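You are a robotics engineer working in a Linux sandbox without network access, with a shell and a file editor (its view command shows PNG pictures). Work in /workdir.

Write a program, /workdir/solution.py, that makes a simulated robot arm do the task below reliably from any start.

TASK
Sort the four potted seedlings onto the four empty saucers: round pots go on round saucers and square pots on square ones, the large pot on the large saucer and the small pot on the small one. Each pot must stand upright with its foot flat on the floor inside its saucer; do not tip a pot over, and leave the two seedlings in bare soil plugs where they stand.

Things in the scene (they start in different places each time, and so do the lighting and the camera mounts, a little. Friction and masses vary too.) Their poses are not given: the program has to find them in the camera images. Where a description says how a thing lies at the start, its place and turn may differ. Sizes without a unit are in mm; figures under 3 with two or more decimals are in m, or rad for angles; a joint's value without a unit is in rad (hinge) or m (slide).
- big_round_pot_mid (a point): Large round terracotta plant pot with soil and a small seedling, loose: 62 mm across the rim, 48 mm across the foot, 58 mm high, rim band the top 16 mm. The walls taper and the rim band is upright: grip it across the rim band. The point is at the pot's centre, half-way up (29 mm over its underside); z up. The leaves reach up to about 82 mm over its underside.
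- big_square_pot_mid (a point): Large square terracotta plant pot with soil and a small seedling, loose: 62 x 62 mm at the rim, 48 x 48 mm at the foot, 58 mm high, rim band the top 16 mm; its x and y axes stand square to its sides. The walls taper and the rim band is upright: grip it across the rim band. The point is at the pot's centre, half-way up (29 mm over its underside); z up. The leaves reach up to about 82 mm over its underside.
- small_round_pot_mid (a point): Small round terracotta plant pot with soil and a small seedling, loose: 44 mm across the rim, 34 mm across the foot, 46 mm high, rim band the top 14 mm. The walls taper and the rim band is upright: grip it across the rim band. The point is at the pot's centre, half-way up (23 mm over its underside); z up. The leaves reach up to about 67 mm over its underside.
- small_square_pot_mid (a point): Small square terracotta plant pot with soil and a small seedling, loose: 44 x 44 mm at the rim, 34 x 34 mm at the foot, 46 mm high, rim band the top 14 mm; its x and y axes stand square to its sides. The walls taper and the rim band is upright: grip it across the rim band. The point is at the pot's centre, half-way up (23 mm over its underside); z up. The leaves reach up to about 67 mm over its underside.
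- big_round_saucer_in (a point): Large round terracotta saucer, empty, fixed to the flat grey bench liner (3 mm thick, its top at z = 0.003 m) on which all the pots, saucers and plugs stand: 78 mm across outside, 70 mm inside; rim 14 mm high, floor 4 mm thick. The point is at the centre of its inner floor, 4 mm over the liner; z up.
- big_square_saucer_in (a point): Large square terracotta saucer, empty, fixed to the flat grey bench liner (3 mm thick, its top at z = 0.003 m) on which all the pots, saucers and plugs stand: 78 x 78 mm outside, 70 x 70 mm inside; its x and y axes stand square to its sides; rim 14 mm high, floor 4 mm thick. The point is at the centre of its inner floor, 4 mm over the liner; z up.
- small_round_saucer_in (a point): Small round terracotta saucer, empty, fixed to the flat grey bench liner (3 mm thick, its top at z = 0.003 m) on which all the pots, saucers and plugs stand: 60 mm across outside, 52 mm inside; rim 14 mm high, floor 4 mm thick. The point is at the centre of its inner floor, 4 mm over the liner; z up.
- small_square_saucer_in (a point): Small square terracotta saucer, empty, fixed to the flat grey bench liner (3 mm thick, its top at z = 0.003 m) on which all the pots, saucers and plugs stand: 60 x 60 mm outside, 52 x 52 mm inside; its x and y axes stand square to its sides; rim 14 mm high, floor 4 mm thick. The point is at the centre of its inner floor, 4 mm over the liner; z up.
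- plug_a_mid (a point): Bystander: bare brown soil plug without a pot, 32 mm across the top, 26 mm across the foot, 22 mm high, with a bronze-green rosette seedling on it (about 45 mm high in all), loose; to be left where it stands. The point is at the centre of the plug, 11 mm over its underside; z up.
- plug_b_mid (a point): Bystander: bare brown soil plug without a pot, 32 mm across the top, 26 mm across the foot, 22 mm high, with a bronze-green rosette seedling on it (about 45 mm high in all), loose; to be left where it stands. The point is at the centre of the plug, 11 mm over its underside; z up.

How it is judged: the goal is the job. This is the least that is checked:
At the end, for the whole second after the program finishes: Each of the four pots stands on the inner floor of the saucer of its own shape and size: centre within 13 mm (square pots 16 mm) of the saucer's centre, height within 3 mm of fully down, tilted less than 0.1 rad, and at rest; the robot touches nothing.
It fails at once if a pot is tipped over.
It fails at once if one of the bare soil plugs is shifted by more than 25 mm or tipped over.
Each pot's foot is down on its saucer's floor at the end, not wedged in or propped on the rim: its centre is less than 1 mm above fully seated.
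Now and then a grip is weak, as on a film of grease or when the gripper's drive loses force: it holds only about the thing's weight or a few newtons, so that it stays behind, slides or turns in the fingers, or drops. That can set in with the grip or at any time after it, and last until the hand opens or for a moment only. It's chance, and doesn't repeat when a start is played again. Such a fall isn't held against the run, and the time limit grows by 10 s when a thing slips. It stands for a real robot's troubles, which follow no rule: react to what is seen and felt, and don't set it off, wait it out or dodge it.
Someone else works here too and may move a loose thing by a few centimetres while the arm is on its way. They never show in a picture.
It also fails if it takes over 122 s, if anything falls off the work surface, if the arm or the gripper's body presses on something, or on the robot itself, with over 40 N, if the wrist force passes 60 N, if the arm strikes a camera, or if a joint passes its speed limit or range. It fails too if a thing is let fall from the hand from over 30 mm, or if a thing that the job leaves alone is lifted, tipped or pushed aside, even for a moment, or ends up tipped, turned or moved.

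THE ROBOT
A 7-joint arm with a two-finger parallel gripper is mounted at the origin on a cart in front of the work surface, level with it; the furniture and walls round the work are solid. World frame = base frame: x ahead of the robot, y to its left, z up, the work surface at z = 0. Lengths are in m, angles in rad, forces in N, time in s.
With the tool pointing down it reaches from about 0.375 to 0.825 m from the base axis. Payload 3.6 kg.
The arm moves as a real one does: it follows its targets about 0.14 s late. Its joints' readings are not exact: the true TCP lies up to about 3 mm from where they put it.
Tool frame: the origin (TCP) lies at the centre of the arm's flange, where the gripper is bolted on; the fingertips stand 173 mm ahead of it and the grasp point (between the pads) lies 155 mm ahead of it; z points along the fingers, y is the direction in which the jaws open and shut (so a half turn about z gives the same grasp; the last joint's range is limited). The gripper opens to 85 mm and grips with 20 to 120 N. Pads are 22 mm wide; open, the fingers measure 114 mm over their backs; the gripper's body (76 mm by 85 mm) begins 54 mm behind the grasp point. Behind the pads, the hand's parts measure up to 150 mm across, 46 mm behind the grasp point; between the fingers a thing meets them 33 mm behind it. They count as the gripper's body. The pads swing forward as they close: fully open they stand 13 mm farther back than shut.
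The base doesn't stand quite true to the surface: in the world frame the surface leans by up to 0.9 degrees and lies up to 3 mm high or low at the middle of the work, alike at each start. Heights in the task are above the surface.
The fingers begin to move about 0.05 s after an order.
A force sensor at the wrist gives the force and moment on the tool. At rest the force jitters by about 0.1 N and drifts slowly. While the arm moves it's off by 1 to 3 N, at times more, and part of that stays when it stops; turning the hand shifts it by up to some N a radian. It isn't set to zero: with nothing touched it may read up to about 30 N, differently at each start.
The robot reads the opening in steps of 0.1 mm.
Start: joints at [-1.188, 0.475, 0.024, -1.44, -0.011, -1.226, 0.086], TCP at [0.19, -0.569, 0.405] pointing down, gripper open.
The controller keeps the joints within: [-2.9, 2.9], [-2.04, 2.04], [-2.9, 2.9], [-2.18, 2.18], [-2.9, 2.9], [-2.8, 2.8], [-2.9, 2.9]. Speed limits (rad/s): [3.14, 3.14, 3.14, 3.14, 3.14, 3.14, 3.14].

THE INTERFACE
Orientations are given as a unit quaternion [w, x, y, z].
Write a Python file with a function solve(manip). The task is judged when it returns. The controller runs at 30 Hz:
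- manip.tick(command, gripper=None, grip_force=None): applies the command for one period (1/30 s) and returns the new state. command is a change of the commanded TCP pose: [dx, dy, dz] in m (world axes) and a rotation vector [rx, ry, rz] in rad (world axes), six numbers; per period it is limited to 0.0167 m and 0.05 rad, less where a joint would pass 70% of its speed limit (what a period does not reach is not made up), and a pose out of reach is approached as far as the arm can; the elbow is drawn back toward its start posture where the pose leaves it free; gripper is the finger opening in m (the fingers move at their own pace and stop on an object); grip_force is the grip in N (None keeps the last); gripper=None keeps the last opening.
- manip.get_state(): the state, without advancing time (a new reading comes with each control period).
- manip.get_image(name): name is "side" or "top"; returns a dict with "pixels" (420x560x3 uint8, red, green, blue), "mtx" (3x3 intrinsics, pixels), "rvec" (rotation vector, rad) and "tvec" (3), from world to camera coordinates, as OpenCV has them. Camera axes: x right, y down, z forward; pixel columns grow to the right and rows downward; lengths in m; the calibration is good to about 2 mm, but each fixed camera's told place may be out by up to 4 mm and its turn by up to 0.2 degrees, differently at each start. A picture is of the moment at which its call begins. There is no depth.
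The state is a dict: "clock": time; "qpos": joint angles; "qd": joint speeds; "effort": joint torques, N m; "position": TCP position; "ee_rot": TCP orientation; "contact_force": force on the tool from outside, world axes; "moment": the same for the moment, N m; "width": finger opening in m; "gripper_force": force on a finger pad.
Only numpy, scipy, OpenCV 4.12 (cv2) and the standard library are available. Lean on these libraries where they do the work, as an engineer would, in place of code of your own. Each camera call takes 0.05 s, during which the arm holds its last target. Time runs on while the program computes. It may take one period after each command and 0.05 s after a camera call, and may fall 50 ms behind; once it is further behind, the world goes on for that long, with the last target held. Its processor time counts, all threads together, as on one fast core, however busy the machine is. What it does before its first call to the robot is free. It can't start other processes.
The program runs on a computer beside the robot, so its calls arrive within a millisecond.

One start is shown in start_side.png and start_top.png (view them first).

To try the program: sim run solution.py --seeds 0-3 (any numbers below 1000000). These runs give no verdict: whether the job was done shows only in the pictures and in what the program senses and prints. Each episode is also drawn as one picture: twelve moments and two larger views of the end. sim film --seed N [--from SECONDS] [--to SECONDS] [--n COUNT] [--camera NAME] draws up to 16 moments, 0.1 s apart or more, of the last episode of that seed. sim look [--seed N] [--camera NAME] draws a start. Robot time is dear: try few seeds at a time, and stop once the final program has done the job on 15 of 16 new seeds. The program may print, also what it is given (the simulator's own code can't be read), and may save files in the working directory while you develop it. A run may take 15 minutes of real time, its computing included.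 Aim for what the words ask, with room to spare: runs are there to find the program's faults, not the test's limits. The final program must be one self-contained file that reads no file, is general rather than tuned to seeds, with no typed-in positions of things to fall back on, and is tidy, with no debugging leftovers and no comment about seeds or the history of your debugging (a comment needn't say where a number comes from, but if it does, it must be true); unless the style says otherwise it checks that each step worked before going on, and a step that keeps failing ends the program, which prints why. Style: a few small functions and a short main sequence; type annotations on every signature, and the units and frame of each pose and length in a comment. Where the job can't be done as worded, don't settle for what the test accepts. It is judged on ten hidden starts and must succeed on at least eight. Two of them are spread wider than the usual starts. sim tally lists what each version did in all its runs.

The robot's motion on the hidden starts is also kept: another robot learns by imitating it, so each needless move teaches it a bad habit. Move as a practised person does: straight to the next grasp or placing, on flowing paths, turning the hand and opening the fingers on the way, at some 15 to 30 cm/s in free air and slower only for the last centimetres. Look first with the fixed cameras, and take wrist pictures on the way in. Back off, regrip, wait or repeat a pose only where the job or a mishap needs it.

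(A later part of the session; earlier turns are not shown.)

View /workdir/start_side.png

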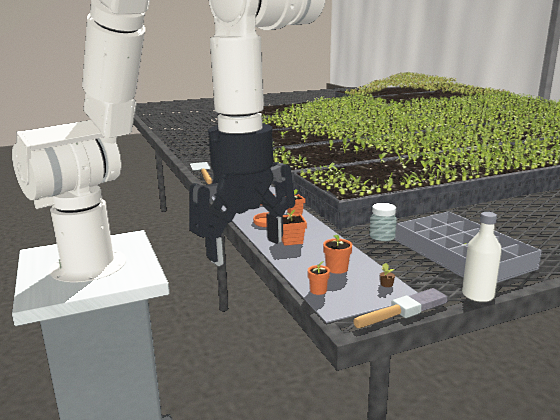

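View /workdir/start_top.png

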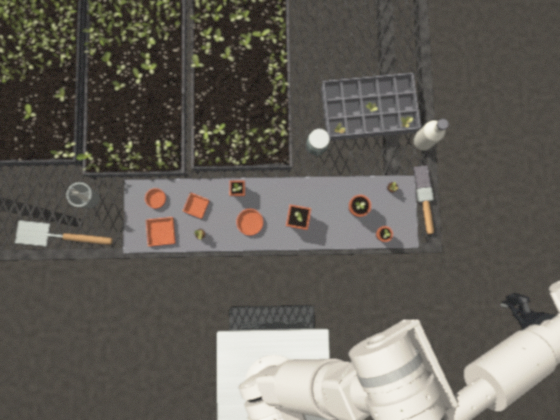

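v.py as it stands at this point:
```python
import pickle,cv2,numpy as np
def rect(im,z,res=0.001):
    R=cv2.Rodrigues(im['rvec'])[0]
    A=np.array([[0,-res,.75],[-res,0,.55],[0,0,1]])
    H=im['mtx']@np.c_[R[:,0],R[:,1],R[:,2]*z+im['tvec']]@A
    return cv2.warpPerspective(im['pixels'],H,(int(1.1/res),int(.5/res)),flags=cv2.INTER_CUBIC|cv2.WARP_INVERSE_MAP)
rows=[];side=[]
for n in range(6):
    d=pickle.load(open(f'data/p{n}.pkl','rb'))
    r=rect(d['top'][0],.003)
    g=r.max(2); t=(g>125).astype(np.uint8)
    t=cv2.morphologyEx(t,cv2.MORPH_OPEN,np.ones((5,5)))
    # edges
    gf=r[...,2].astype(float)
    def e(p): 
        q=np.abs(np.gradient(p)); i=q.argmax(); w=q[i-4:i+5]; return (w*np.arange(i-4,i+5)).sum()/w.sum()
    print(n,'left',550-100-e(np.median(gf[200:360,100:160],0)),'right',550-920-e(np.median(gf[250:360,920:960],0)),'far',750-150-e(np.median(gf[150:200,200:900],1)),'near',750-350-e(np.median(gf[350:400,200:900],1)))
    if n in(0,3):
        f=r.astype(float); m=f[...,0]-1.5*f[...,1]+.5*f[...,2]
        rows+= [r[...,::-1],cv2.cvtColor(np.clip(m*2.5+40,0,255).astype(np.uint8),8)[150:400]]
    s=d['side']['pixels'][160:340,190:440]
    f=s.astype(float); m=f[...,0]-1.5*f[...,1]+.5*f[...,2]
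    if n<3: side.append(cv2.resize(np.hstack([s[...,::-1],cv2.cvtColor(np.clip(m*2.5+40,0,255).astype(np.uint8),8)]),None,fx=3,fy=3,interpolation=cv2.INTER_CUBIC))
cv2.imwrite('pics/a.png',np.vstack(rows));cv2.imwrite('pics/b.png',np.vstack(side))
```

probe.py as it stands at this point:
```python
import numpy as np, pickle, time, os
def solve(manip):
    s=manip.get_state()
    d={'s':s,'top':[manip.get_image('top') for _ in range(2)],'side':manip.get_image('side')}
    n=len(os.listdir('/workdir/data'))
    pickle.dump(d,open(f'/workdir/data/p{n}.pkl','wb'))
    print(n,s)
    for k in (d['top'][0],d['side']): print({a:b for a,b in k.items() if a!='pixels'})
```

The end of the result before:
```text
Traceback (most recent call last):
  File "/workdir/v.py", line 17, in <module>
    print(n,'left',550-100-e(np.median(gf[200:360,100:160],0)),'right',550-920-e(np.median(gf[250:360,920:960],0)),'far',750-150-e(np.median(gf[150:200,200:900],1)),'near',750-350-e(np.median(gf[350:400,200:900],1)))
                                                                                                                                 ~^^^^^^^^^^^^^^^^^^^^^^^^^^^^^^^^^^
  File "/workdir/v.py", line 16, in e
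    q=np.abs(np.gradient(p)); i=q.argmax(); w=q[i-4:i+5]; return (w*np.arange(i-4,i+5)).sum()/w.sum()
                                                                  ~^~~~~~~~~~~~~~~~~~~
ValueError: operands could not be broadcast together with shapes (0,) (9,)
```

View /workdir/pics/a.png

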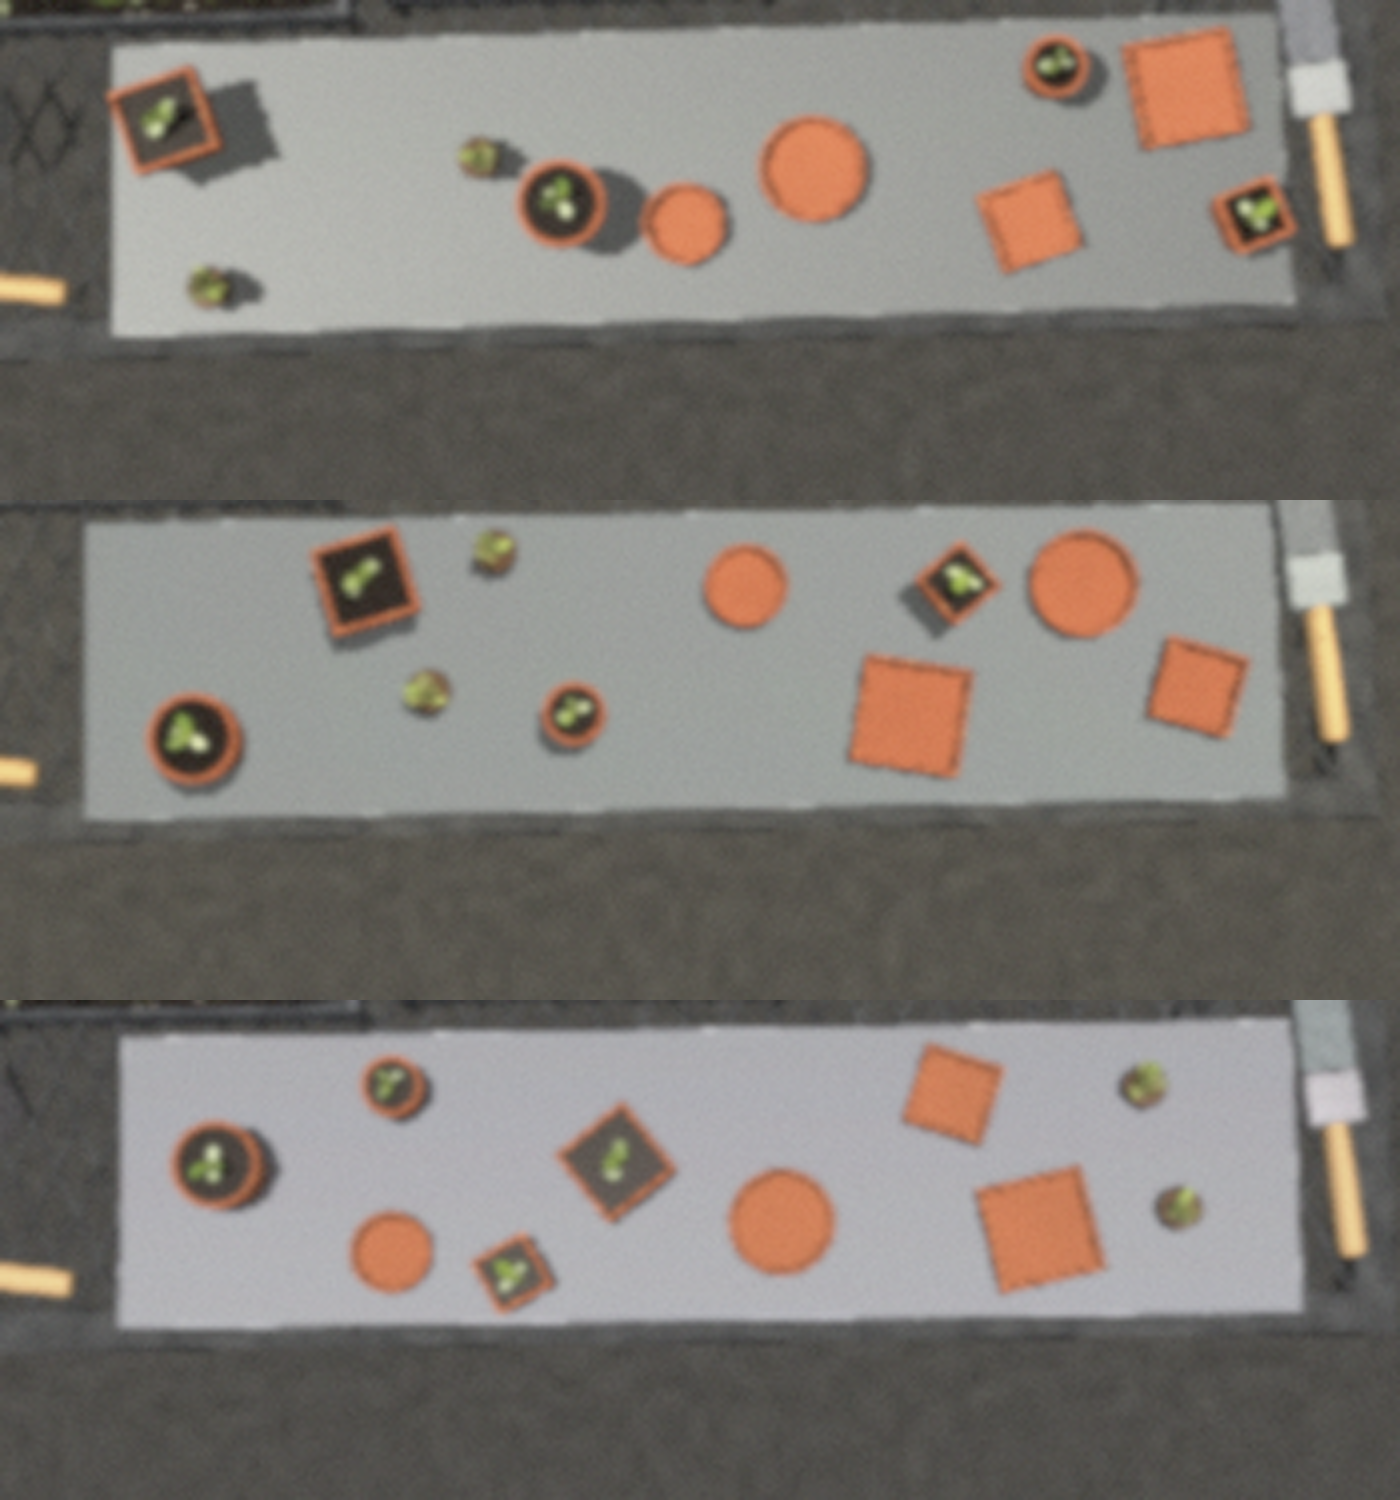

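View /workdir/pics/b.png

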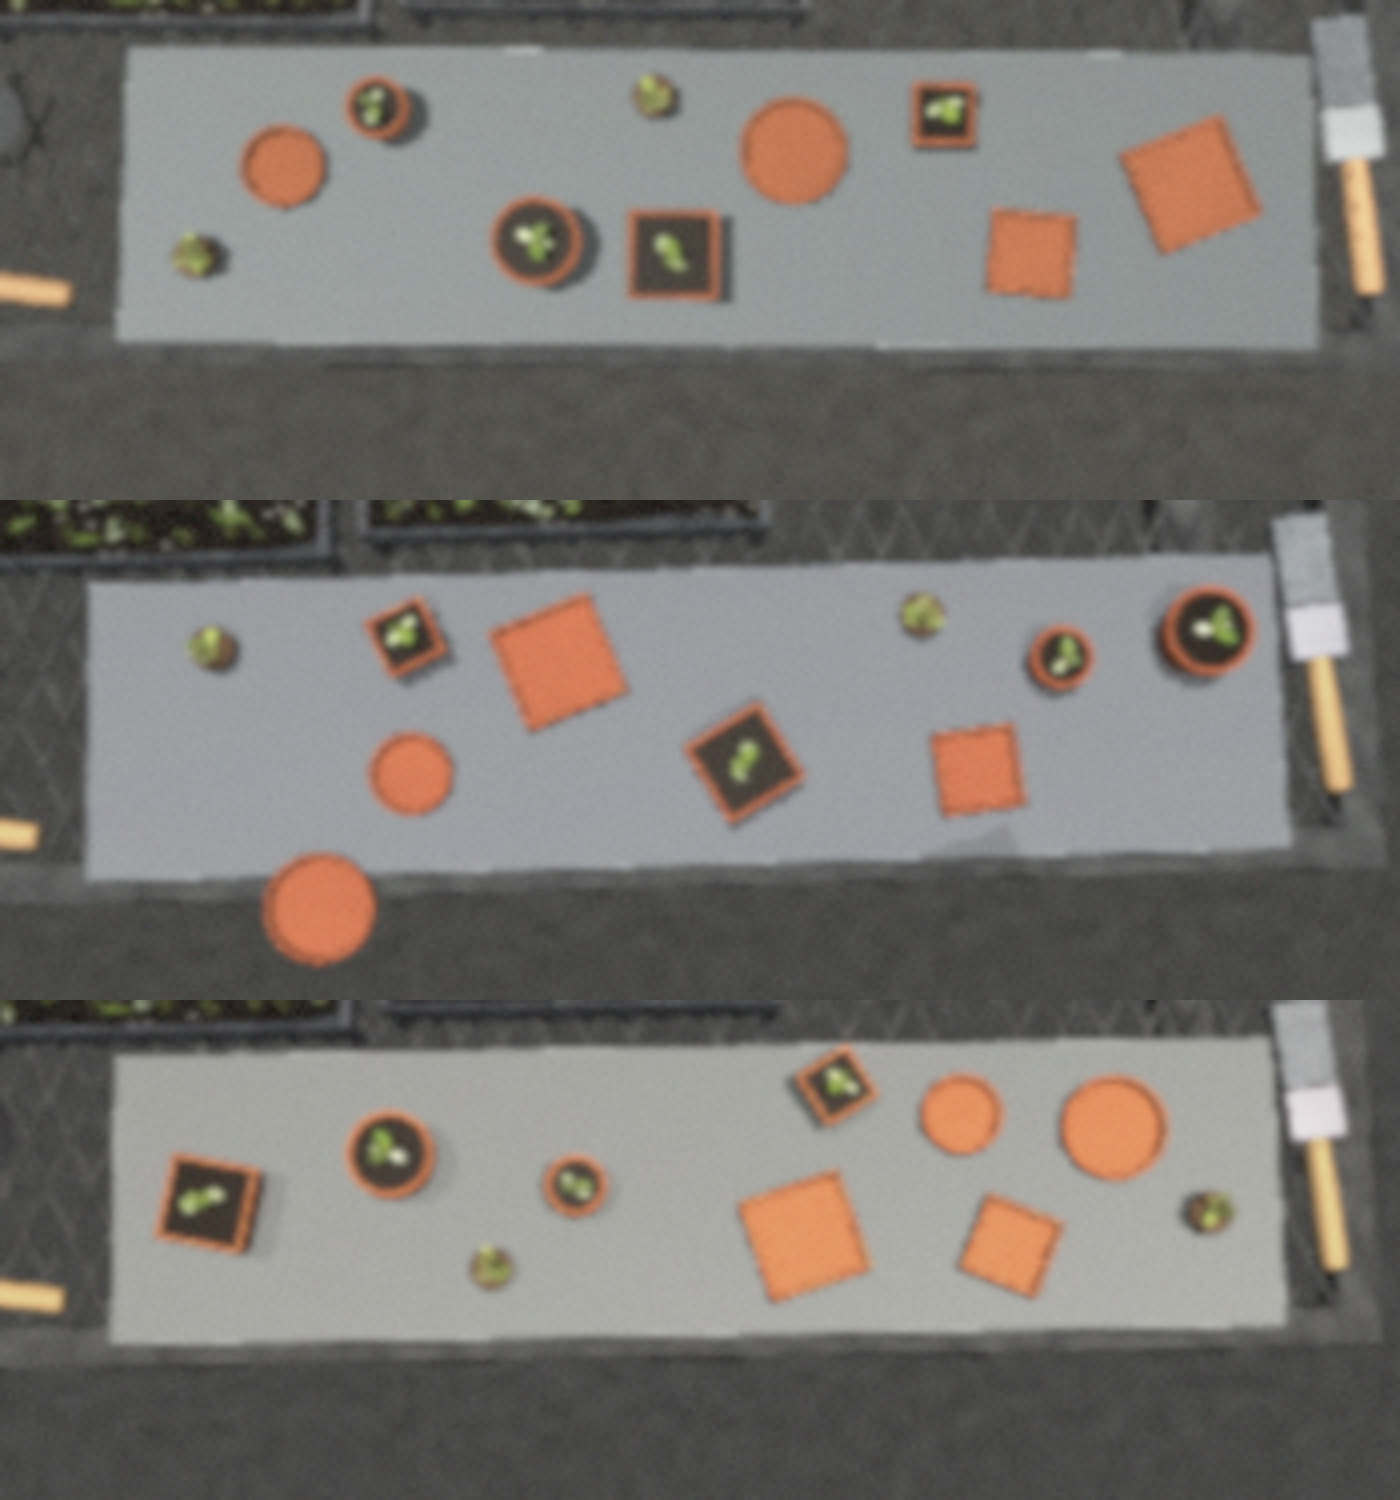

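```bash
cd /workdir; sed -i 's/q=np.abs(np.gradient(p)); i=q.argmax()/q=np.abs(np.gradient(p)); i=q[4:-5].argmax()+4/; s/750-150-e(np.median(gf\[150:200/750-175-e(np.median(gf[175:215/; s/gf\[350:400/gf[350:420/' v.py; python3 v.py
```

View /workdir/pics/a.png

View /workdir/pics/b.png

```text
0 left 432.32369942196533 right -403.26153846153846 far 573.8 near 383.61290322580646
1 left 433.31297709923666 right -388.04245283018867 far 564.5 near 377.9105691056911
2 left 426.4651162790698 right -375.14285714285717 far 564.5 near 379.9587020648968
3 left 430.5507246376812 right -373.0 far 566.5 near 382.84033613445376
4 left 429.72222222222223 right -381.75 far 571.0 near 375.9921875
5 left 428.7606557377049 right -374.27272727272725 far 570.5 near 379.55395683453236
```

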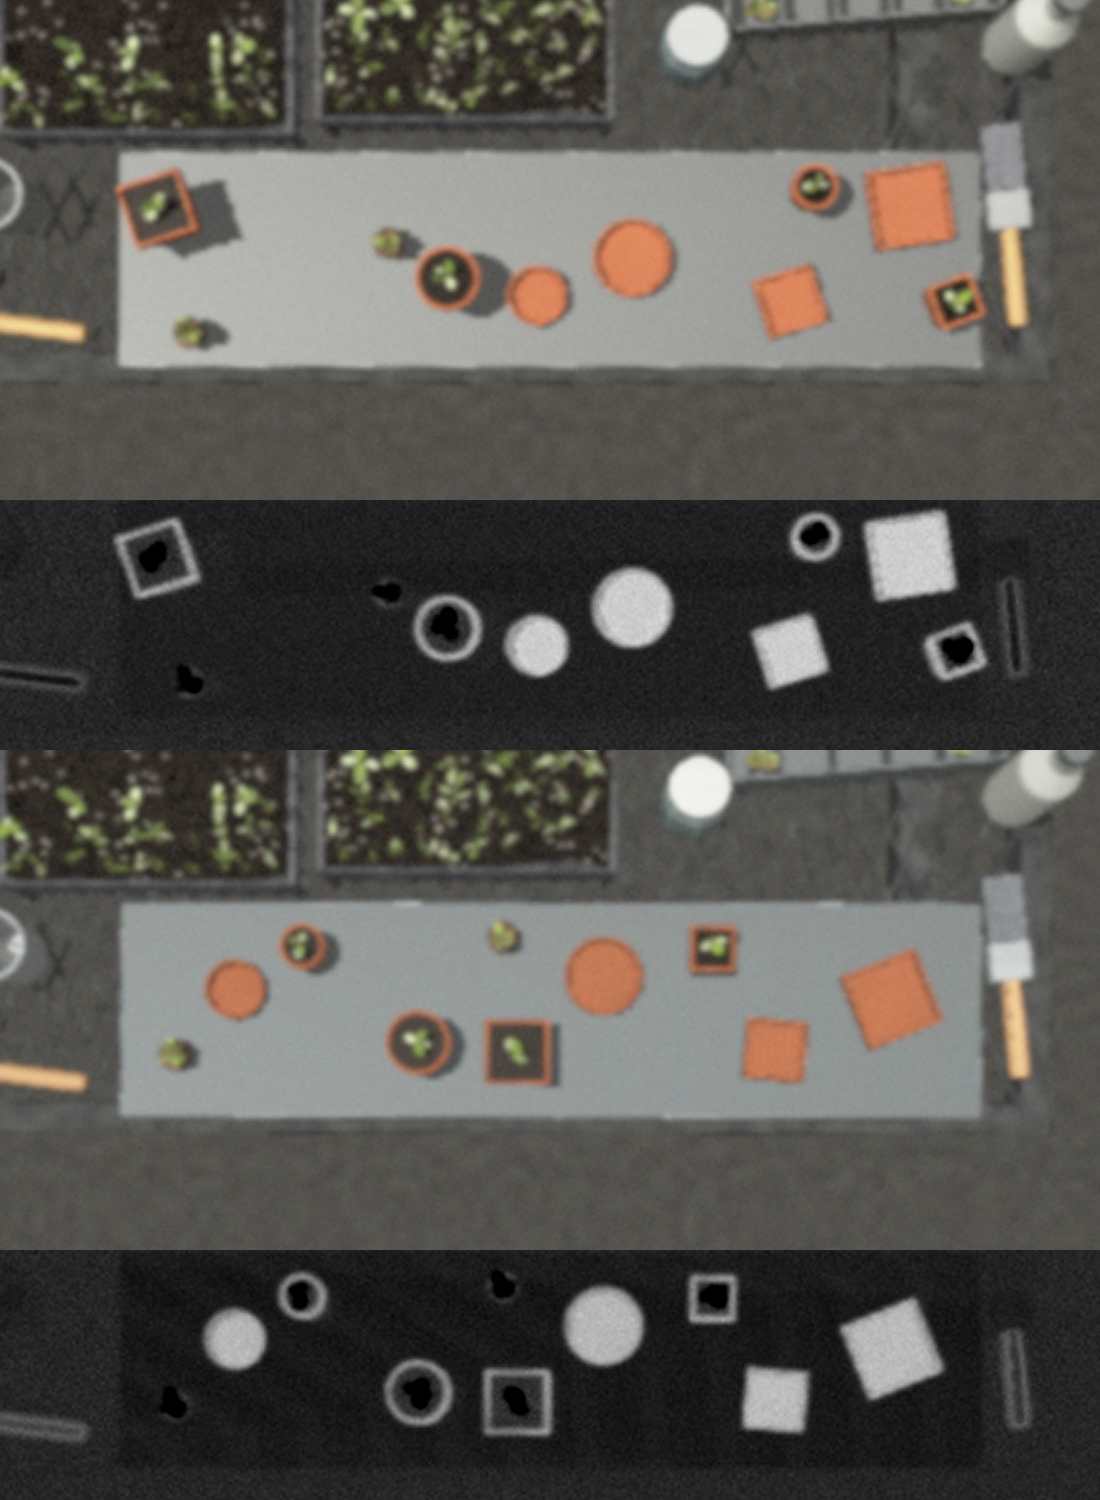

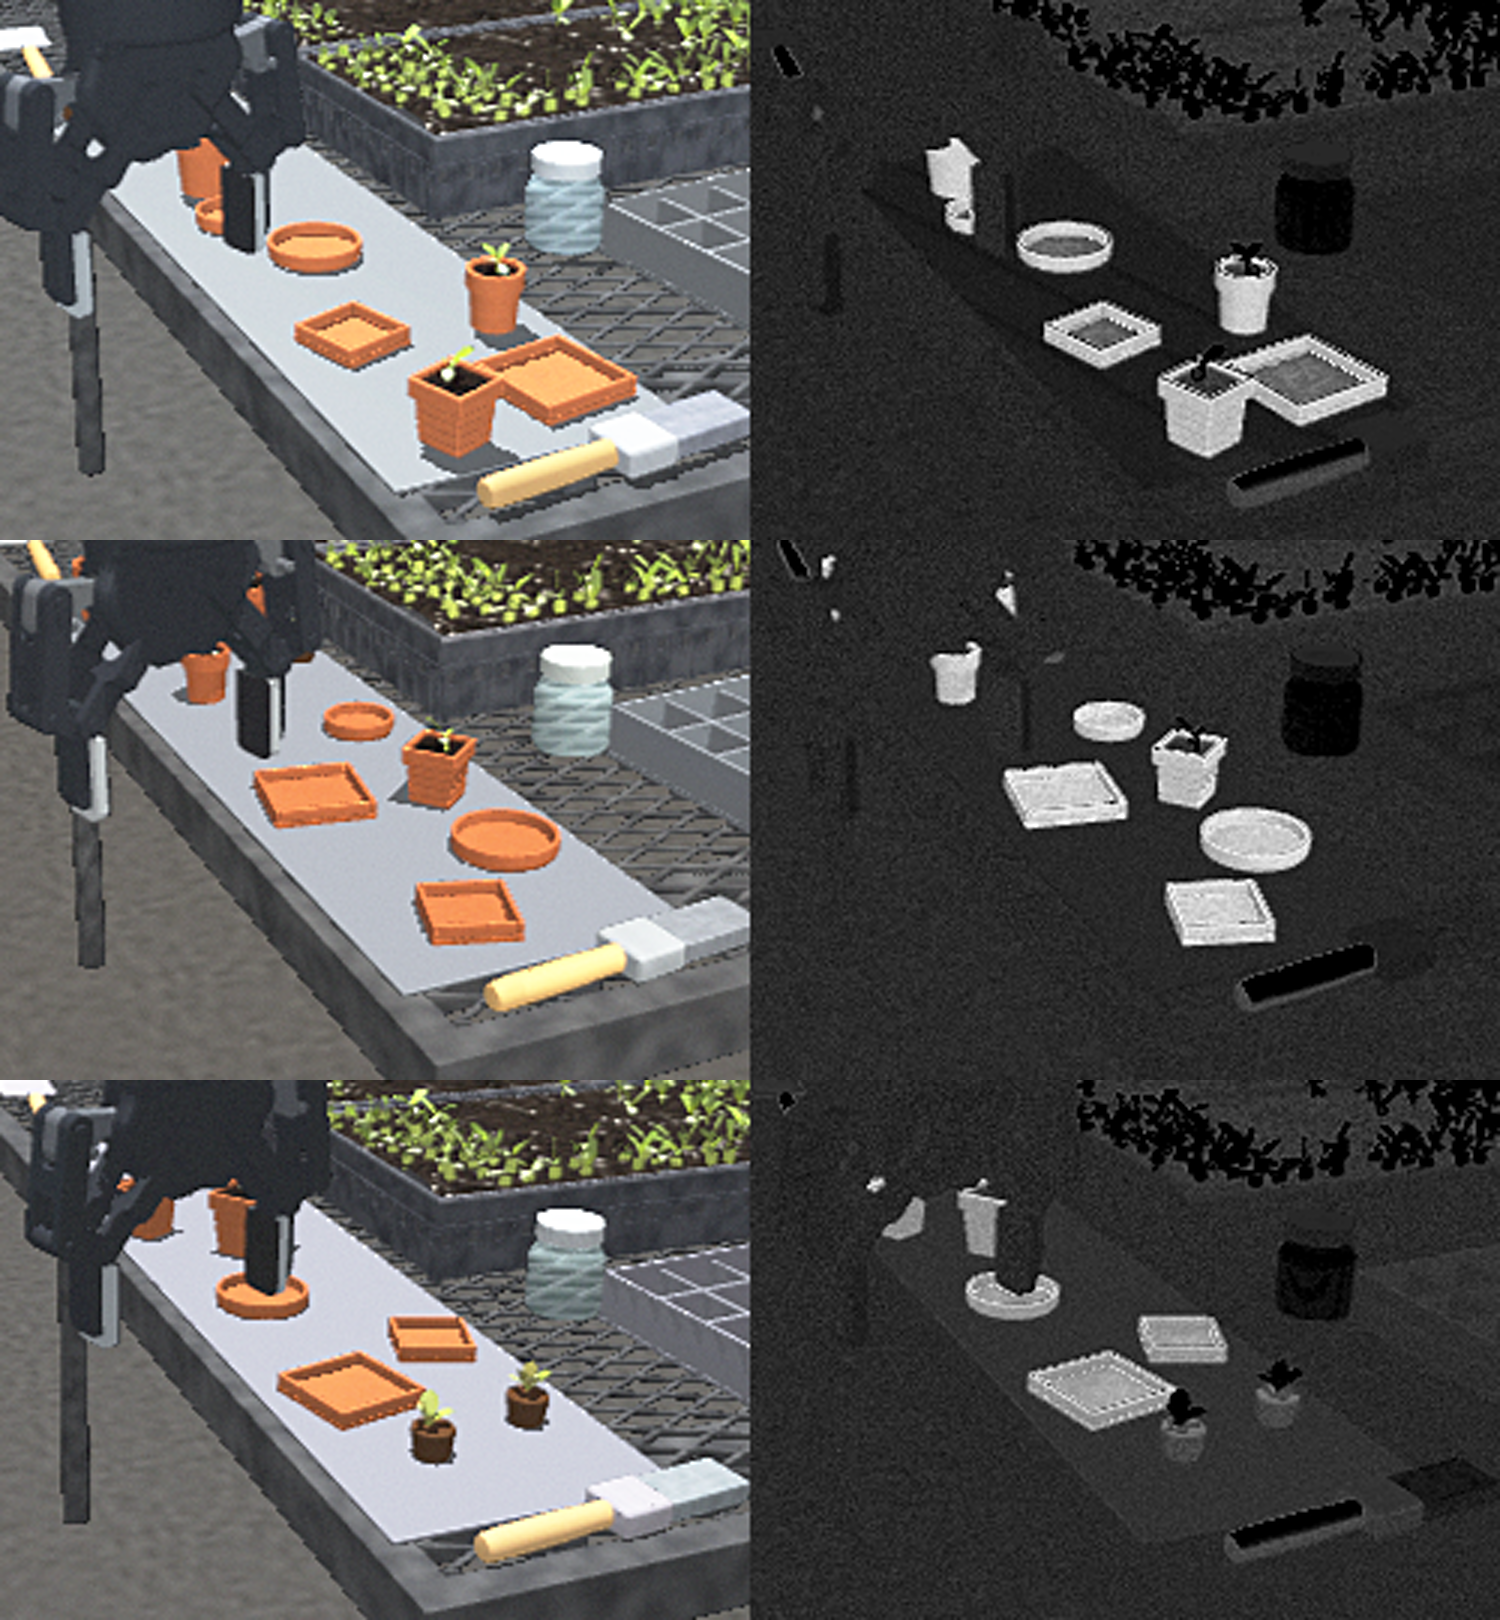

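```bash
cd /workdir; cat > vis.py <<'E'
from __future__ import annotations
from dataclasses import dataclass, replace
from typing import Any
import cv2
import numpy as np
from scipy.optimize import least_squares
from scipy.special import ndtr
Array = np.ndarray
LINER=0.003
BLUR=0.0024; WALL=0.004; SOIL=0.005
CELL=0.003
AREA=np.array([[0.27,-0.52],[0.68,0.52]])
@dataclass(frozen=True)
class Kind:
    name:str; square:bool; width:float; foot:float; height:float; band:float=0.; leaves:float=0.
POTS=[Kind("big round",False,.062,.048,.058,.016,.082),Kind("big square",True,.062,.048,.058,.016,.082),Kind("small round",False,.044,.034,.046,.014,.067),Kind("small square",True,.044,.034,.046,.014,.067)]
SAUCERS=[Kind("big round s",False,.078,.078,.014),Kind("big square s",True,.078,.078,.014),Kind("small round s",False,.06,.06,.014),Kind("small square s",True,.06,.06,.014)]
@dataclass
class Thing:
    kind:Kind; xy:Array; yaw:float; base:float=LINER
class View:
    def __init__(s,image):
        rot=cv2.Rodrigues(image['rvec'])[0]
        s.P=image['mtx']@np.c_[rot,image['tvec']]
        s.eye=-rot.T@image['tvec']
        s.pixels=image['pixels'].astype(np.float32)
        s.red=np.maximum(s.pixels@np.float32([1,-1.25,.25]),0)
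    def plan(s,layer,z):
        H=s.P@np.array([[0,CELL,AREA[0,0]],[CELL,0,AREA[0,1]],[0,0,z],[0,0,1]])
        rows,cols=((AREA[1]-AREA[0])/CELL).astype(int)
        return cv2.warpPerspective(layer,H,(cols,rows),flags=cv2.INTER_LINEAR|cv2.WARP_INVERSE_MAP)
    def project(s,p):
        q=p@s.P[:,:3].T+s.P[:,3]; return q[...,:2]/q[...,2:]
    def slopes(s,uv):
        r=np.c_[uv,np.ones(len(uv))]@np.linalg.inv(s.P[:,:3]).T
        return r[:,:2]/r[:,2:]
def inside(points,square,width,yaw):
    if not square: return ndtr((width/2-np.hypot(points[...,0],points[...,1]))/BLUR)
    c,s=np.cos(yaw),np.sin(yaw)
    return ndtr((width/2-np.abs(points@[c,s]))/BLUR)*ndtr((width/2-np.abs(points@[-s,c]))/BLUR)
def layers(t,eye,slopes):
    k=t.kind
    def cut(h,w): return inside(eye[:2]-t.xy+slopes*(t.base+h-eye[2]),k.square,w,t.yaw)
    top=cut(k.height,k.width)
    outline=np.maximum.reduce([top,cut(k.height-k.band,k.width),cut(0,k.foot)])
    if not k.band: return top,outline-top,outline
    mouth=cut(k.height,k.width-2*WALL)
    soil=np.minimum(mouth,cut(k.height-SOIL,k.width-2*WALL))
    return top-mouth,outline-top+mouth-soil,outline
def fit(view,guess,saucers):
    k=guess.kind
    c=view.project(np.r_[guess.xy,guess.base+k.height]).round().astype(int)
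    n=int((k.width*(.71 if k.square else .5)+.009)/CELL)
    g=np.mgrid[-n:n+1,-n:n+1].reshape(2,-1).T; uv=c+g[np.hypot(*g.T)<=n]
    seen=view.red[uv[:,1],uv[:,0]]; sl=view.slopes(uv)
    behind=sum((layers(s,view.eye,sl)[2] for s in saucers if np.linalg.norm(s.xy-guess.xy)<.12),np.zeros(len(uv)))
    def res(p):
        rim,wall,out=layers(replace(guess,xy=p[:2],yaw=p[2]),view.eye,sl)
        B=np.c_[np.ones(len(uv)),rim+.7*wall,behind*(1-out)]
        return B@np.linalg.lstsq(B,seen,rcond=None)[0]-seen
    r=least_squares(res,np.r_[guess.xy,guess.yaw],method='lm',x_scale=[.001,.001,.04],xtol=1e-4,ftol=1e-3,max_nfev=30)
    return replace(guess,xy=r.x[:2],yaw=r.x[2]),1-np.var(r.fun)/max(np.var(seen),1e-6)
def find(view,kinds,saucers):
    z=LINER+np.mean([k.height for k in kinds])
    plan=view.plan(view.red,z)
    grid=np.moveaxis(np.mgrid[-19:20,-19:20],0,-1)*CELL
    models=[(k,y) for k in kinds for y in (np.arange(6)*np.pi/12 if k.square else [0.])]
    resp=[]
    for k,y in models:
        shape=inside(grid,k.square,k.width,y)
        if k.band: support=inside(grid,k.square,k.width+.004,y); shape=shape-inside(grid,k.square,k.width-2*WALL,y)
        else: support=inside(grid,k.square,k.width+.024,y)
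        ker=support*(shape-np.average(shape,weights=support))
        resp.append(cv2.filter2D(plan,-1,(ker/np.linalg.norm(ker)).astype(np.float32)))
    resp=np.array(resp); best=resp.max(0); out=[]
    for _ in range(len(kinds)+1):
        r,c=np.unravel_index(best.argmax(),best.shape)
        k,y=models[resp[:,r,c].argmax()]
        t,q=fit(view,Thing(k,AREA[0]+CELL*np.array([r,c]),y),saucers)
        out.append((t,q,best[r,c]))
        cv2.circle(best,(int(c),int(r)),int(.75*k.width/CELL),0,-1)
    return out
if __name__=='__main__':
    import pickle,time
    cv2.setNumThreads(1)
    for n in range(6):
        d=pickle.load(open(f'data/p{n}.pkl','rb')); v=View(d['top'][0])
        t=time.time(); s=find(v,SAUCERS,[]); t1=time.time(); p=find(v,POTS,[a[0] for a in s[:4]]); print(n,t1-t,time.time()-t1)
        for t,q,b in s+p: print('  ',t.kind.name,(t.xy*1000).round(1),round(np.degrees(t.yaw),1),round(q,3),int(b))
    V=[View(pickle.load(open(f'data/p{n}.pkl','rb'))['top'][0]) for n in range(6)]
    for BLUR,WALL,SOIL in [(.0024,.004,.005),(.002,.004,.005),(.0028,.004,.005),(.0024,.003,.005),(.0024,.005,.005),(.0024,.004,.002),(.0024,.004,.008)]:
        print(BLUR,WALL,SOIL,np.mean([[q for t,q,b in find(v,POTS,[])[:4]] for v in V]))
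E
OMP_NUM_THREADS=1 python3 vis.py
```

```text
0 0.05539703369140625 0.06475543975830078
   big square s [ 543.  -357.4] 8.7 0.991 1087
   big square s [491.4 -81.5] -0.0 0.736 1028
   small square s [ 448.4 -238.4] 17.3 0.992 949
   small square s [453.7  13.4] 15.6 0.784 838
   small square s [ 447.6 -401.3] 18.6 0.402 344
   big square [534.1 378.6] 18.3 0.907 356
   big round [466.9  99.4] 0.0 0.825 328
   small square [ 445.9 -393.5] 20.7 0.911 294
   small round [ 557.  -256.8] 0.0 0.85 259
   big square [ 465.5 -337.1] 5.3 0.836 224
1 0.04962563514709473 0.05883312225341797
   big square s [ 441.2 -157. ] 79.8 0.984 1142
   big round s [ 534.2 -283.7] 0.0 0.947 1043
   small square s [ 458.3 -363.4] 72.4 0.972 931
   small round s [536.8 -40.8] 0.0 0.972 857
   big square s [544.2 230.7] 16.1 0.334 326
   big square [538.8 224.3] 16.2 0.874 363
   big round [431.9 342.9] 0.0 0.8 348
   small square [ 532.  -188.4] 39.2 0.898 246
   big square [ 454.1 -286.6] 76.0 0.985 246
   small round [444.9  82. ] 0.0 0.817 216
2 0.04717826843261719 0.0716705322265625
   big square s [ 443.3 -244.3] 12.7 0.986 1010
   big round s [450.8 -56.6] 0.0 0.966 915
   small square s [ 543.  -183.2] 71.3 0.983 826
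   small round s [432.5 226.3] 0.0 0.957 746
   big round s [497.2 352. ] 0.0 0.246 259
   big round [493.  342.4] 0.0 0.853 281
   big square [491.5  61.5] 38.0 0.925 266
   small square [414.8 136. ] 29.0 0.941 231
   big square [ 525.8 -253.6] 28.0 0.986 226
   small round [549.2 220.7] 0.0 0.872 199
3 0.04714632034301758 0.05376100540161133
   big square s [ 500.3 -339. ] 21.9 0.987 977
   big round s [522.9 -52.8] 0.0 0.968 908
   small square s [ 449.6 -223.1] -4.9 0.987 863
   small round s [509.9 313.1] 0.0 0.944 724
   big square s [447.2  32.3] 0.0 0.324 252
   big square [444.4  32.7] -0.0 0.854 288
   big round [453.7 128. ] 0.0 0.825 268
   small square [ 545.6 -156.6] -0.7 0.9 227
   big square [ 475.1 -264.9] 21.6 0.837 198
   small round [548.1 241.4] 0.0 0.827 196
4 0.04794168472290039 0.05416107177734375
   big square s [523.8  91.1] 20.9 0.983 1189
   big square s [353.6 263.1] 0.1 0.714 1087
   small square s [ 437.2 -206.1] 6.3 0.98 990
   small round s [446.8 197.6] 0.0 0.957 893
   big round s [ 531.7 -376.2] 0.0 0.258 330
   big round [ 526.7 -364.7] 0.0 0.803 342
   big square [444.6 -37.9] 29.8 0.904 342
   small square [540.5 195.3] 24.3 0.907 257
   small round [ 512.7 -263.7] 0.0 0.835 243
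   big square [501.8 155.9] 20.3 0.889 218
5 0.052722930908203125 0.07695150375366211
   big square s [450.3 -77.7] 17.6 0.993 1000
   big square s [ 526.  -307.2] -0.0 0.729 957
   small square s [ 440.5 -228.7] 66.9 0.99 816
   small square s [ 538.2 -195.6] 30.9 0.783 798
   big square s [481.4 356. ] 76.7 0.372 304
   big round [509.7 217.3] 0.0 0.802 317
   big square [477.1 346.3] 78.5 0.826 312
   small round [486.6  86.7] 0.0 0.833 226
   small square [ 555.3 -101.6] 30.8 0.909 223
   big square [ 501.3 -233.4] 20.5 0.888 221
0.0024 0.004 0.005 0.7644390838904006
0.002 0.004 0.005 0.7411143711685586
0.0028 0.004 0.005 0.7764516528882272
0.0024 0.003 0.005 0.644045693639597
0.0024 0.005 0.005 0.8599920035827989
0.0024 0.004 0.002 0.7526315182738744
0.0024 0.004 0.008 0.7741490252221795
```

```bash
cd /workdir; cat > v2.py <<'E'
import vis,pickle,numpy as np
from vis import *
from scipy.optimize import minimize
V=[View(pickle.load(open(f'data/p{n}.pkl','rb'))['top'][0]) for n in (2,3,1)]
for kinds in (SAUCERS,POTS):
  F=[(v,find(v,kinds,[])) for v in V]
  for k in kinds:
    L=[(v,t) for v,f in F for t,q,b in f if t.kind==k and q>.78 and (b>240 or k.width<.05) and not (k.band and q>.98)]
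    def c(p):
        vis.BLUR,vis.WALL=p[0]/1e3,p[1]/1e3
        return -np.mean([fit(v,replace(t,kind=replace(k,width=p[2]/1e3)),[])[1] for v,t in L])
    r=minimize(c,[2.4,4.5,k.width*1e3],method='Nelder-Mead',options=dict(xatol=.05,fatol=1e-4))
    print(k.name,len(L),r.x,r.fun); vis.BLUR,vis.WALL=.0024,.004
E
OMP_NUM_THREADS=1 python3 v2.py
```

```text
big round s 3 [ 4.6535954   2.33697279 78.000347  ] -0.9827577330788305
big square s 3 [ 3.11580535  4.49500476 76.05850506] -0.9916576559012088
small round s 3 [ 4.47329702  2.75618385 59.98941072] -0.97915362552705
small square s 3 [ 3.15588771  2.79982846 57.66978025] -0.9886337926458836
big round 3 [ 2.99009318  4.76488413 59.99616653] -0.9669723111150578
big square 3 [ 2.5733096   5.8983874  62.10296244] -0.9529419099071825
small round 3 [ 2.67089844  5.51143677 43.22562979] -0.9679334563277923
small square 3 [ 2.42748452  5.80741583 44.24054942] -0.9731337982350579
```

```bash
cd /workdir; sed -i 's/^BLUR=.*/BLUR=0.0027; WALL=0.0055; SOIL=0.005/' vis.py; cat > v2.py <<'E'
import vis,pickle,numpy as np
from vis import *
v=View(pickle.load(open(f'data/p0.pkl','rb'))['top'][0])
for k in SAUCERS:
    for g in ([.4914,-.0815],[.493,-.083]):
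        t,q=fit(v,Thing(k,np.array(g),0.),[]);print(k.name,t.xy,q)
c=v.project(np.array([.4914,-.0815,.017])).round().astype(int)
np.set_printoptions(linewidth=200)
print(v.red[c[1]-18:c[1]+19:2,c[0]-18:c[0]+19].astype(int))
E
OMP_NUM_THREADS=1 python3 v2.py
```

```text
big round s [ 0.49117919 -0.08166505] 0.9790359086367237
big round s [ 0.49118189 -0.0816736 ] 0.9789606829521442
big square s [ 0.49135259 -0.08148268] 0.7434548989252203
big square s [ 0.49139645 -0.08157265] 0.7434418905589333
small round s [ 0.49055739 -0.08365532] 0.625523730853011
small round s [ 0.49052798 -0.08366716] 0.5810056432453841
small square s [ 0.49101878 -0.08243107] 0.7410910524197403
small square s [ 0.49107394 -0.08254094] 0.7411952258039147
[[ 0  0  0  0  0  0  0  0  0  0  0  0  0  0  0  0  0  0  0  0  0  0  0  0  0  0  0  0  0  0  0  0  0  0  0  0  0]
 [ 0  0  0  0  0  0  0  0  0  0  0  0  0  0  0  0  0  0  0  0  0  0  0  0  0  0  0  0  0  0  0  0  0  0  0  0  0]
 [ 0  0  0  0  0  0  0  0  0  0  0  0  1  4 15 19 23 25 23 22 21 15  6  1  0  0  0  0  0  0  0  0  0  0  0  0  0]
 [ 0  0  0  0  0  0  0  0  0  9 20 33 40 49 55 60 62 64 65 64 62 60 56 47 36 21  8  2  0  0  0  0  0  0  0  0  0]
 [ 0  0  0  0  0  0  1 12 29 49 52 62 63 69 77 75 74 74 76 74 74 77 74 73 69 63 51 30 10  0  0  0  0  0  0  0  0]
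 [ 0  0  0  0  0  4 20 41 54 56 65 72 77 74 75 77 75 77 75 74 76 75 75 77 75 75 70 63 48 26  4  0  0  0  0  0  0]
 [ 0  0  0  0  6 22 42 52 59 71 75 75 76 77 76 76 77 75 74 76 75 76 76 75 77 73 76 74 70 56 30  5  0  0  0  0  0]
 [ 0  0  1  7 20 40 47 55 66 76 76 75 76 75 76 74 75 77 74 76 75 75 74 75 76 75 76 74 77 69 51 23  3  0  0  0  0]
 [ 0  0  0  9 31 48 57 65 73 76 74 76 78 75 79 76 75 75 76 75 76 75 75 76 74 75 74 75 76 69 57 35  9  1  0  0  0]
 [ 0  0  0 10 31 48 56 71 76 76 75 76 74 75 76 77 74 76 74 74 77 76 76 73 75 78 76 78 77 67 56 33 11  0  0  0  0]
 [ 0  0  0  6 29 46 56 67 74 76 75 75 75 75 74 74 75 75 76 74 74 75 74 77 73 76 77 78 78 71 57 34  8  0  0  0  0]
 [ 0  0  0  1 17 42 56 59 63 74 76 76 76 76 77 76 75 75 75 75 78 75 78 78 78 76 78 77 76 64 48 17  1  0  0  0  0]
 [ 0  0  0  0  3 22 45 56 59 66 72 77 74 77 74 74 74 75 74 75 75 75 76 76 75 76 74 75 66 48 21  5  0  0  0  0  0]
 [ 0  0  0  0  0  1 14 36 52 62 68 74 77 75 76 76 75 77 76 73 75 74 74 75 79 73 68 58 39 14  1  0  0  0  0  0  0]
 [ 0  0  0  0  0  0  1  2 16 37 52 60 65 69 73 77 75 75 73 75 73 76 75 75 69 56 38 17  2  0  0  0  0  0  0  0  0]
 [ 0  0  0  0  0  0  0  0  0  1  6 19 30 42 52 60 62 65 67 67 64 55 43 34 21 10  0  0  0  0  0  1  1  0  0  0  0]
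 [ 0  0  0  0  0  1  0  0  0  0  0  0  0  0  2  4  6  5  5  5  3  2  0  0  0  0  0  0  0  0  0  0  0  0  0  0  0]
 [ 0  0  0  0  0  0  0  0  0  0  0  0  0  0  0  0  0  0  0  0  0  0  0  0  0  0  0  0  0  0  0  0  0  0  0  0  0]
 [ 0  0  0  0  0  0  0  0  0  0  0  0  0  0  0  0  0  0  0  0  0  0  0  0  0  0  0  0  0  0  0  0  0  0  0  0  0]]
```

```bash
cd /workdir; cat > v1.py <<'E'
from __future__ import annotations
import sys; sys.path.insert(0,'/workdir')
import itertools, pickle, os, time
import numpy as np, cv2
from scipy.ndimage import uniform_filter1d
from scipy.spatial.transform import Rotation
from vis import *
import vis
DT=1/30
def find_saucers(view):
    plan=view.plan(view.red,LINER+.014)
    solid=(plan>.4*np.percentile(plan,99)).astype(np.uint8)
    core=cv2.erode(solid,cv2.getStructuringElement(cv2.MORPH_ELLIPSE,(12+1,12+1)))
    best={}
    for col,row in cv2.connectedComponentsWithStats(core)[3][1:]:
        xy=AREA[0]+CELL*np.array([row,col])
        t,q=max((fit(view,Thing(k,xy,y),[]) for k in SAUCERS for y in ([0,.8] if k.square else [0])),key=lambda a:a[1])
        if q>best.get(t.kind,(0,.85))[1]: best[t.kind]=(t,q)
    return [best[k][0] for k in SAUCERS]
def find_pots(view,saucers):
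    uv=np.mgrid[:560,:420]
    red=view.red.copy()
    r=vis.find(view,POTS,saucers,True)
    return {t.kind:t for t,q,b in r[::-1] if q>.8}
class Arm:
    def __init__(s,m):
        s.m=m; s.st=m.get_state(); s.rot=Rotation.from_quat(s.st['ee_rot'],scalar_first=True); s.tcp=s.st['position'].copy()
        x=s.rot.apply([1,0,0]); s.pose=np.r_[s.tcp-[0,0,.155],np.arctan2(x[1],x[0])]; s.log=[]; s.ims=[]; s.tag=''; s.w=.085
    def step(s,pose,w=None):
        d=pose[:3]+[0,0,.155]-s.tcp; d*=min(1,.0165/max(np.linalg.norm(d),1e-9))
        r=(Rotation.from_euler('xz',[np.pi,pose[3]])*s.rot.inv()).as_rotvec(); r*=min(1,.049/max(np.linalg.norm(r),1e-9))
        s.tcp=s.tcp+d; s.rot=Rotation.from_rotvec(r)*s.rot; s.pose=np.array(pose)
        if w is not None: s.w=w
        s.st=s.m.tick(np.r_[d,r],gripper=w,grip_force=30.)
        s.log.append(dict(s.st,cmd=s.tcp.copy(),yaw=pose[3],tag=s.tag,w=s.w))
    def snap(s,name):
        im=s.m.get_image(name); s.ims.append((name,s.st['clock'],s.tag,s.st['position'],im)); return im
    def go(s,pts,speeds,w=None,look=False):
        P=np.array([s.pose,*pts]); d=np.diff(P,axis=0)
        T=np.r_[0,np.cumsum(np.maximum(np.linalg.norm(d[:,:3],axis=1)/speeds,np.abs(d[:,3])/1.1)+1e-6)]
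        t=np.arange(-.2,T[-1]+.2+DT,DT)
        Q=uniform_filter1d(np.array([np.interp(t,T,c) for c in P.T]).T,13,axis=0,mode='nearest')
        t0=s.st['clock']; last=t0; k=0
        while True:
            i=min(len(Q)-1,round((s.st['clock']-t0)/DT)+1)
            s.step(Q[i],w if t[i]>T[1] or len(T)==2 else None)
            if i==len(Q)-1: break
            if look and s.st['clock']-last>.25:
                s.snap(['top','side'][k%2]); k+=1; last=s.st['clock']
def solve(m):
    cv2.setNumThreads(1)
    a=Arm(m)
    try: run(a)
    finally: pickle.dump((a.log,a.ims),open(f'/workdir/data/r{int(time.time()*1000)%10**8}.pkl','wb'))
def run(a):
    v=View(a.snap('top')); S=find_saucers(v); pots=find_pots(v,S)
    print([(t.kind.name,t.xy.round(4),round(t.yaw,2)) for t in S+list(pots.values())])
    a.step(a.pose)
    for k,s in zip(POTS,S):
        p=pots[k]; yaw=(p.yaw+np.pi/4)%(np.pi/2)-np.pi/4 if k.square else 0.
        z=LINER+k.height-.004; a.tag='approach '+k.name
        pts=[np.r_[a.pose[:2],max(.125,a.pose[2]),a.pose[3]],np.r_[p.xy,.125,yaw],np.r_[p.xy,z+.02,yaw],np.r_[p.xy,z,yaw]]; sp=[.2,.25,.15,.06]
        if a.pose[0]<.3: pts.insert(1,np.r_[.45,-.3,.2,-.5]); sp.insert(1,.25)
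        a.go(pts,sp,min(.085,k.width+.028),True)
        a.tag='close'
        for _ in range(5): a.step(a.pose)
        for _ in range(24): a.step(a.pose,0.)
        print(k.name,a.st['clock'],'width',a.st['width'],a.st['gripper_force'])
        y2=(s.yaw-yaw+np.pi/4)%(np.pi/2)-np.pi/4+yaw if k.square else yaw
        a.tag='carry'
        a.go([np.r_[p.xy,z+.1,yaw],np.r_[s.xy,z+.1,y2],np.r_[s.xy,z+.024,y2]],[.2,.25,.12],None,True)
        a.tag='lower'
        for _ in range(5): a.step(a.pose)
        f0=a.st['contact_force'][2]
        while a.pose[2]>z-.012 and a.st['contact_force'][2]-f0<4: a.step(a.pose-[0,0,.02*DT,0])
        print('  touch',s.xy.round(3),p.xy.round(3),a.st['position'][2]-.155-z-.004,a.st['width'])
        a.tag='open'; hold=np.r_[a.pose[:2],a.st['position'][2]-.155,a.pose[3]]
        for _ in range(4): a.step(hold)
        for _ in range(12): a.step(hold,min(.085,k.width+.02))
    a.tag='end'
    a.go([np.r_[a.pose[:2],.15,a.pose[3]],np.r_[.3,-.45,.2,-.5]],[.2,.25],None,True)
    v=View(a.snap('top')); pots=find_pots(v,S)
    for k,s in zip(POTS,S):
        if k in pots: print(k.name,((pots[k].xy-s.xy)*1000).round(1))
E
python3 - <<'E'
s=open('/workdir/vis.py').read()
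s=s.replace("def find(view,kinds,saucers):","def find(view,kinds,saucers,sub=False):")
s=s.replace("    grid=np.moveaxis","""    if sub:
        bg=np.zeros_like(view.red)
        for s in saucers:
            c=view.project(np.r_[s.xy,.017]).round().astype(int); uv=c+np.mgrid[-22:23,-22:23].reshape(2,-1).T
            bg[uv[:,1],uv[:,0]]+=layers(s,view.eye,view.slopes(uv))[2]
        plan=np.maximum(plan,0)-np.minimum(view.plan(bg,z),1)*np.percentile(plan,99)*.9
    grid=np.moveaxis""")
s=s.replace("    return replace(guess,xy=r.x[:2],yaw=r.x[2]),1-np.var(r.fun)/max(np.var(seen),1e-6)","""    t=replace(guess,xy=r.x[:2],yaw=r.x[2]); own=layers(t,view.eye,sl)[2]>(.3 if k.band else -1)
    return t,1-np.mean(r.fun[own]**2)/max(np.var(seen[own]),1e-6)""")
open('/workdir/vis.py','w').write(s)
E
cat > v2.py <<'E'
from v1 import *
for n in range(6):
    v=View(pickle.load(open(f'data/p{n}.pkl','rb'))['top'][0]); S=find_saucers(v)
    print([(t.kind.name,round(q,2),int(b)) for t,q,b in vis.find(v,POTS,S,True)])
E
OMP_NUM_THREADS=1 python3 v2.py; (echo; sed '/^if __name__/,$d' vis.py; sed '1,2d;/^from vis/d;/^import vis/d;s/vis\.find/find/' v1.py) > t1.py
```

```text
[('big square', np.float64(0.97), 366), ('big round', np.float64(0.95), 351), ('small square', np.float64(0.92), 307), ('small round', np.float64(0.94), 277), ('big square', np.float64(0.1), 125)]
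[('big square', np.float64(0.96), 380), ('big round', np.float64(0.94), 371), ('small square', np.float64(0.96), 265), ('small round', np.float64(0.94), 241), ('big square', np.float64(0.14), 134)]
[('big round', np.float64(0.96), 297), ('big square', np.float64(0.97), 279), ('small square', np.float64(0.96), 243), ('small round', np.float64(0.96), 216), ('big square', np.float64(0.21), 134)]
[('big square', np.float64(0.91), 299), ('big round', np.float64(0.95), 285), ('small square', np.float64(0.96), 244), ('small round', np.float64(0.94), 214), ('small square', np.float64(0.22), 114)]
[('big round', np.float64(0.93), 362), ('big square', np.float64(0.97), 357), ('small square', np.float64(0.96), 276), ('small round', np.float64(0.93), 263), ('big square', np.float64(0.14), 118)]
[('big round', np.float64(0.94), 341), ('big square', np.float64(0.92), 331), ('small round', np.float64(0.95), 251), ('small square', np.float64(0.96), 242), ('big square', np.float64(0.11), 106)]
```

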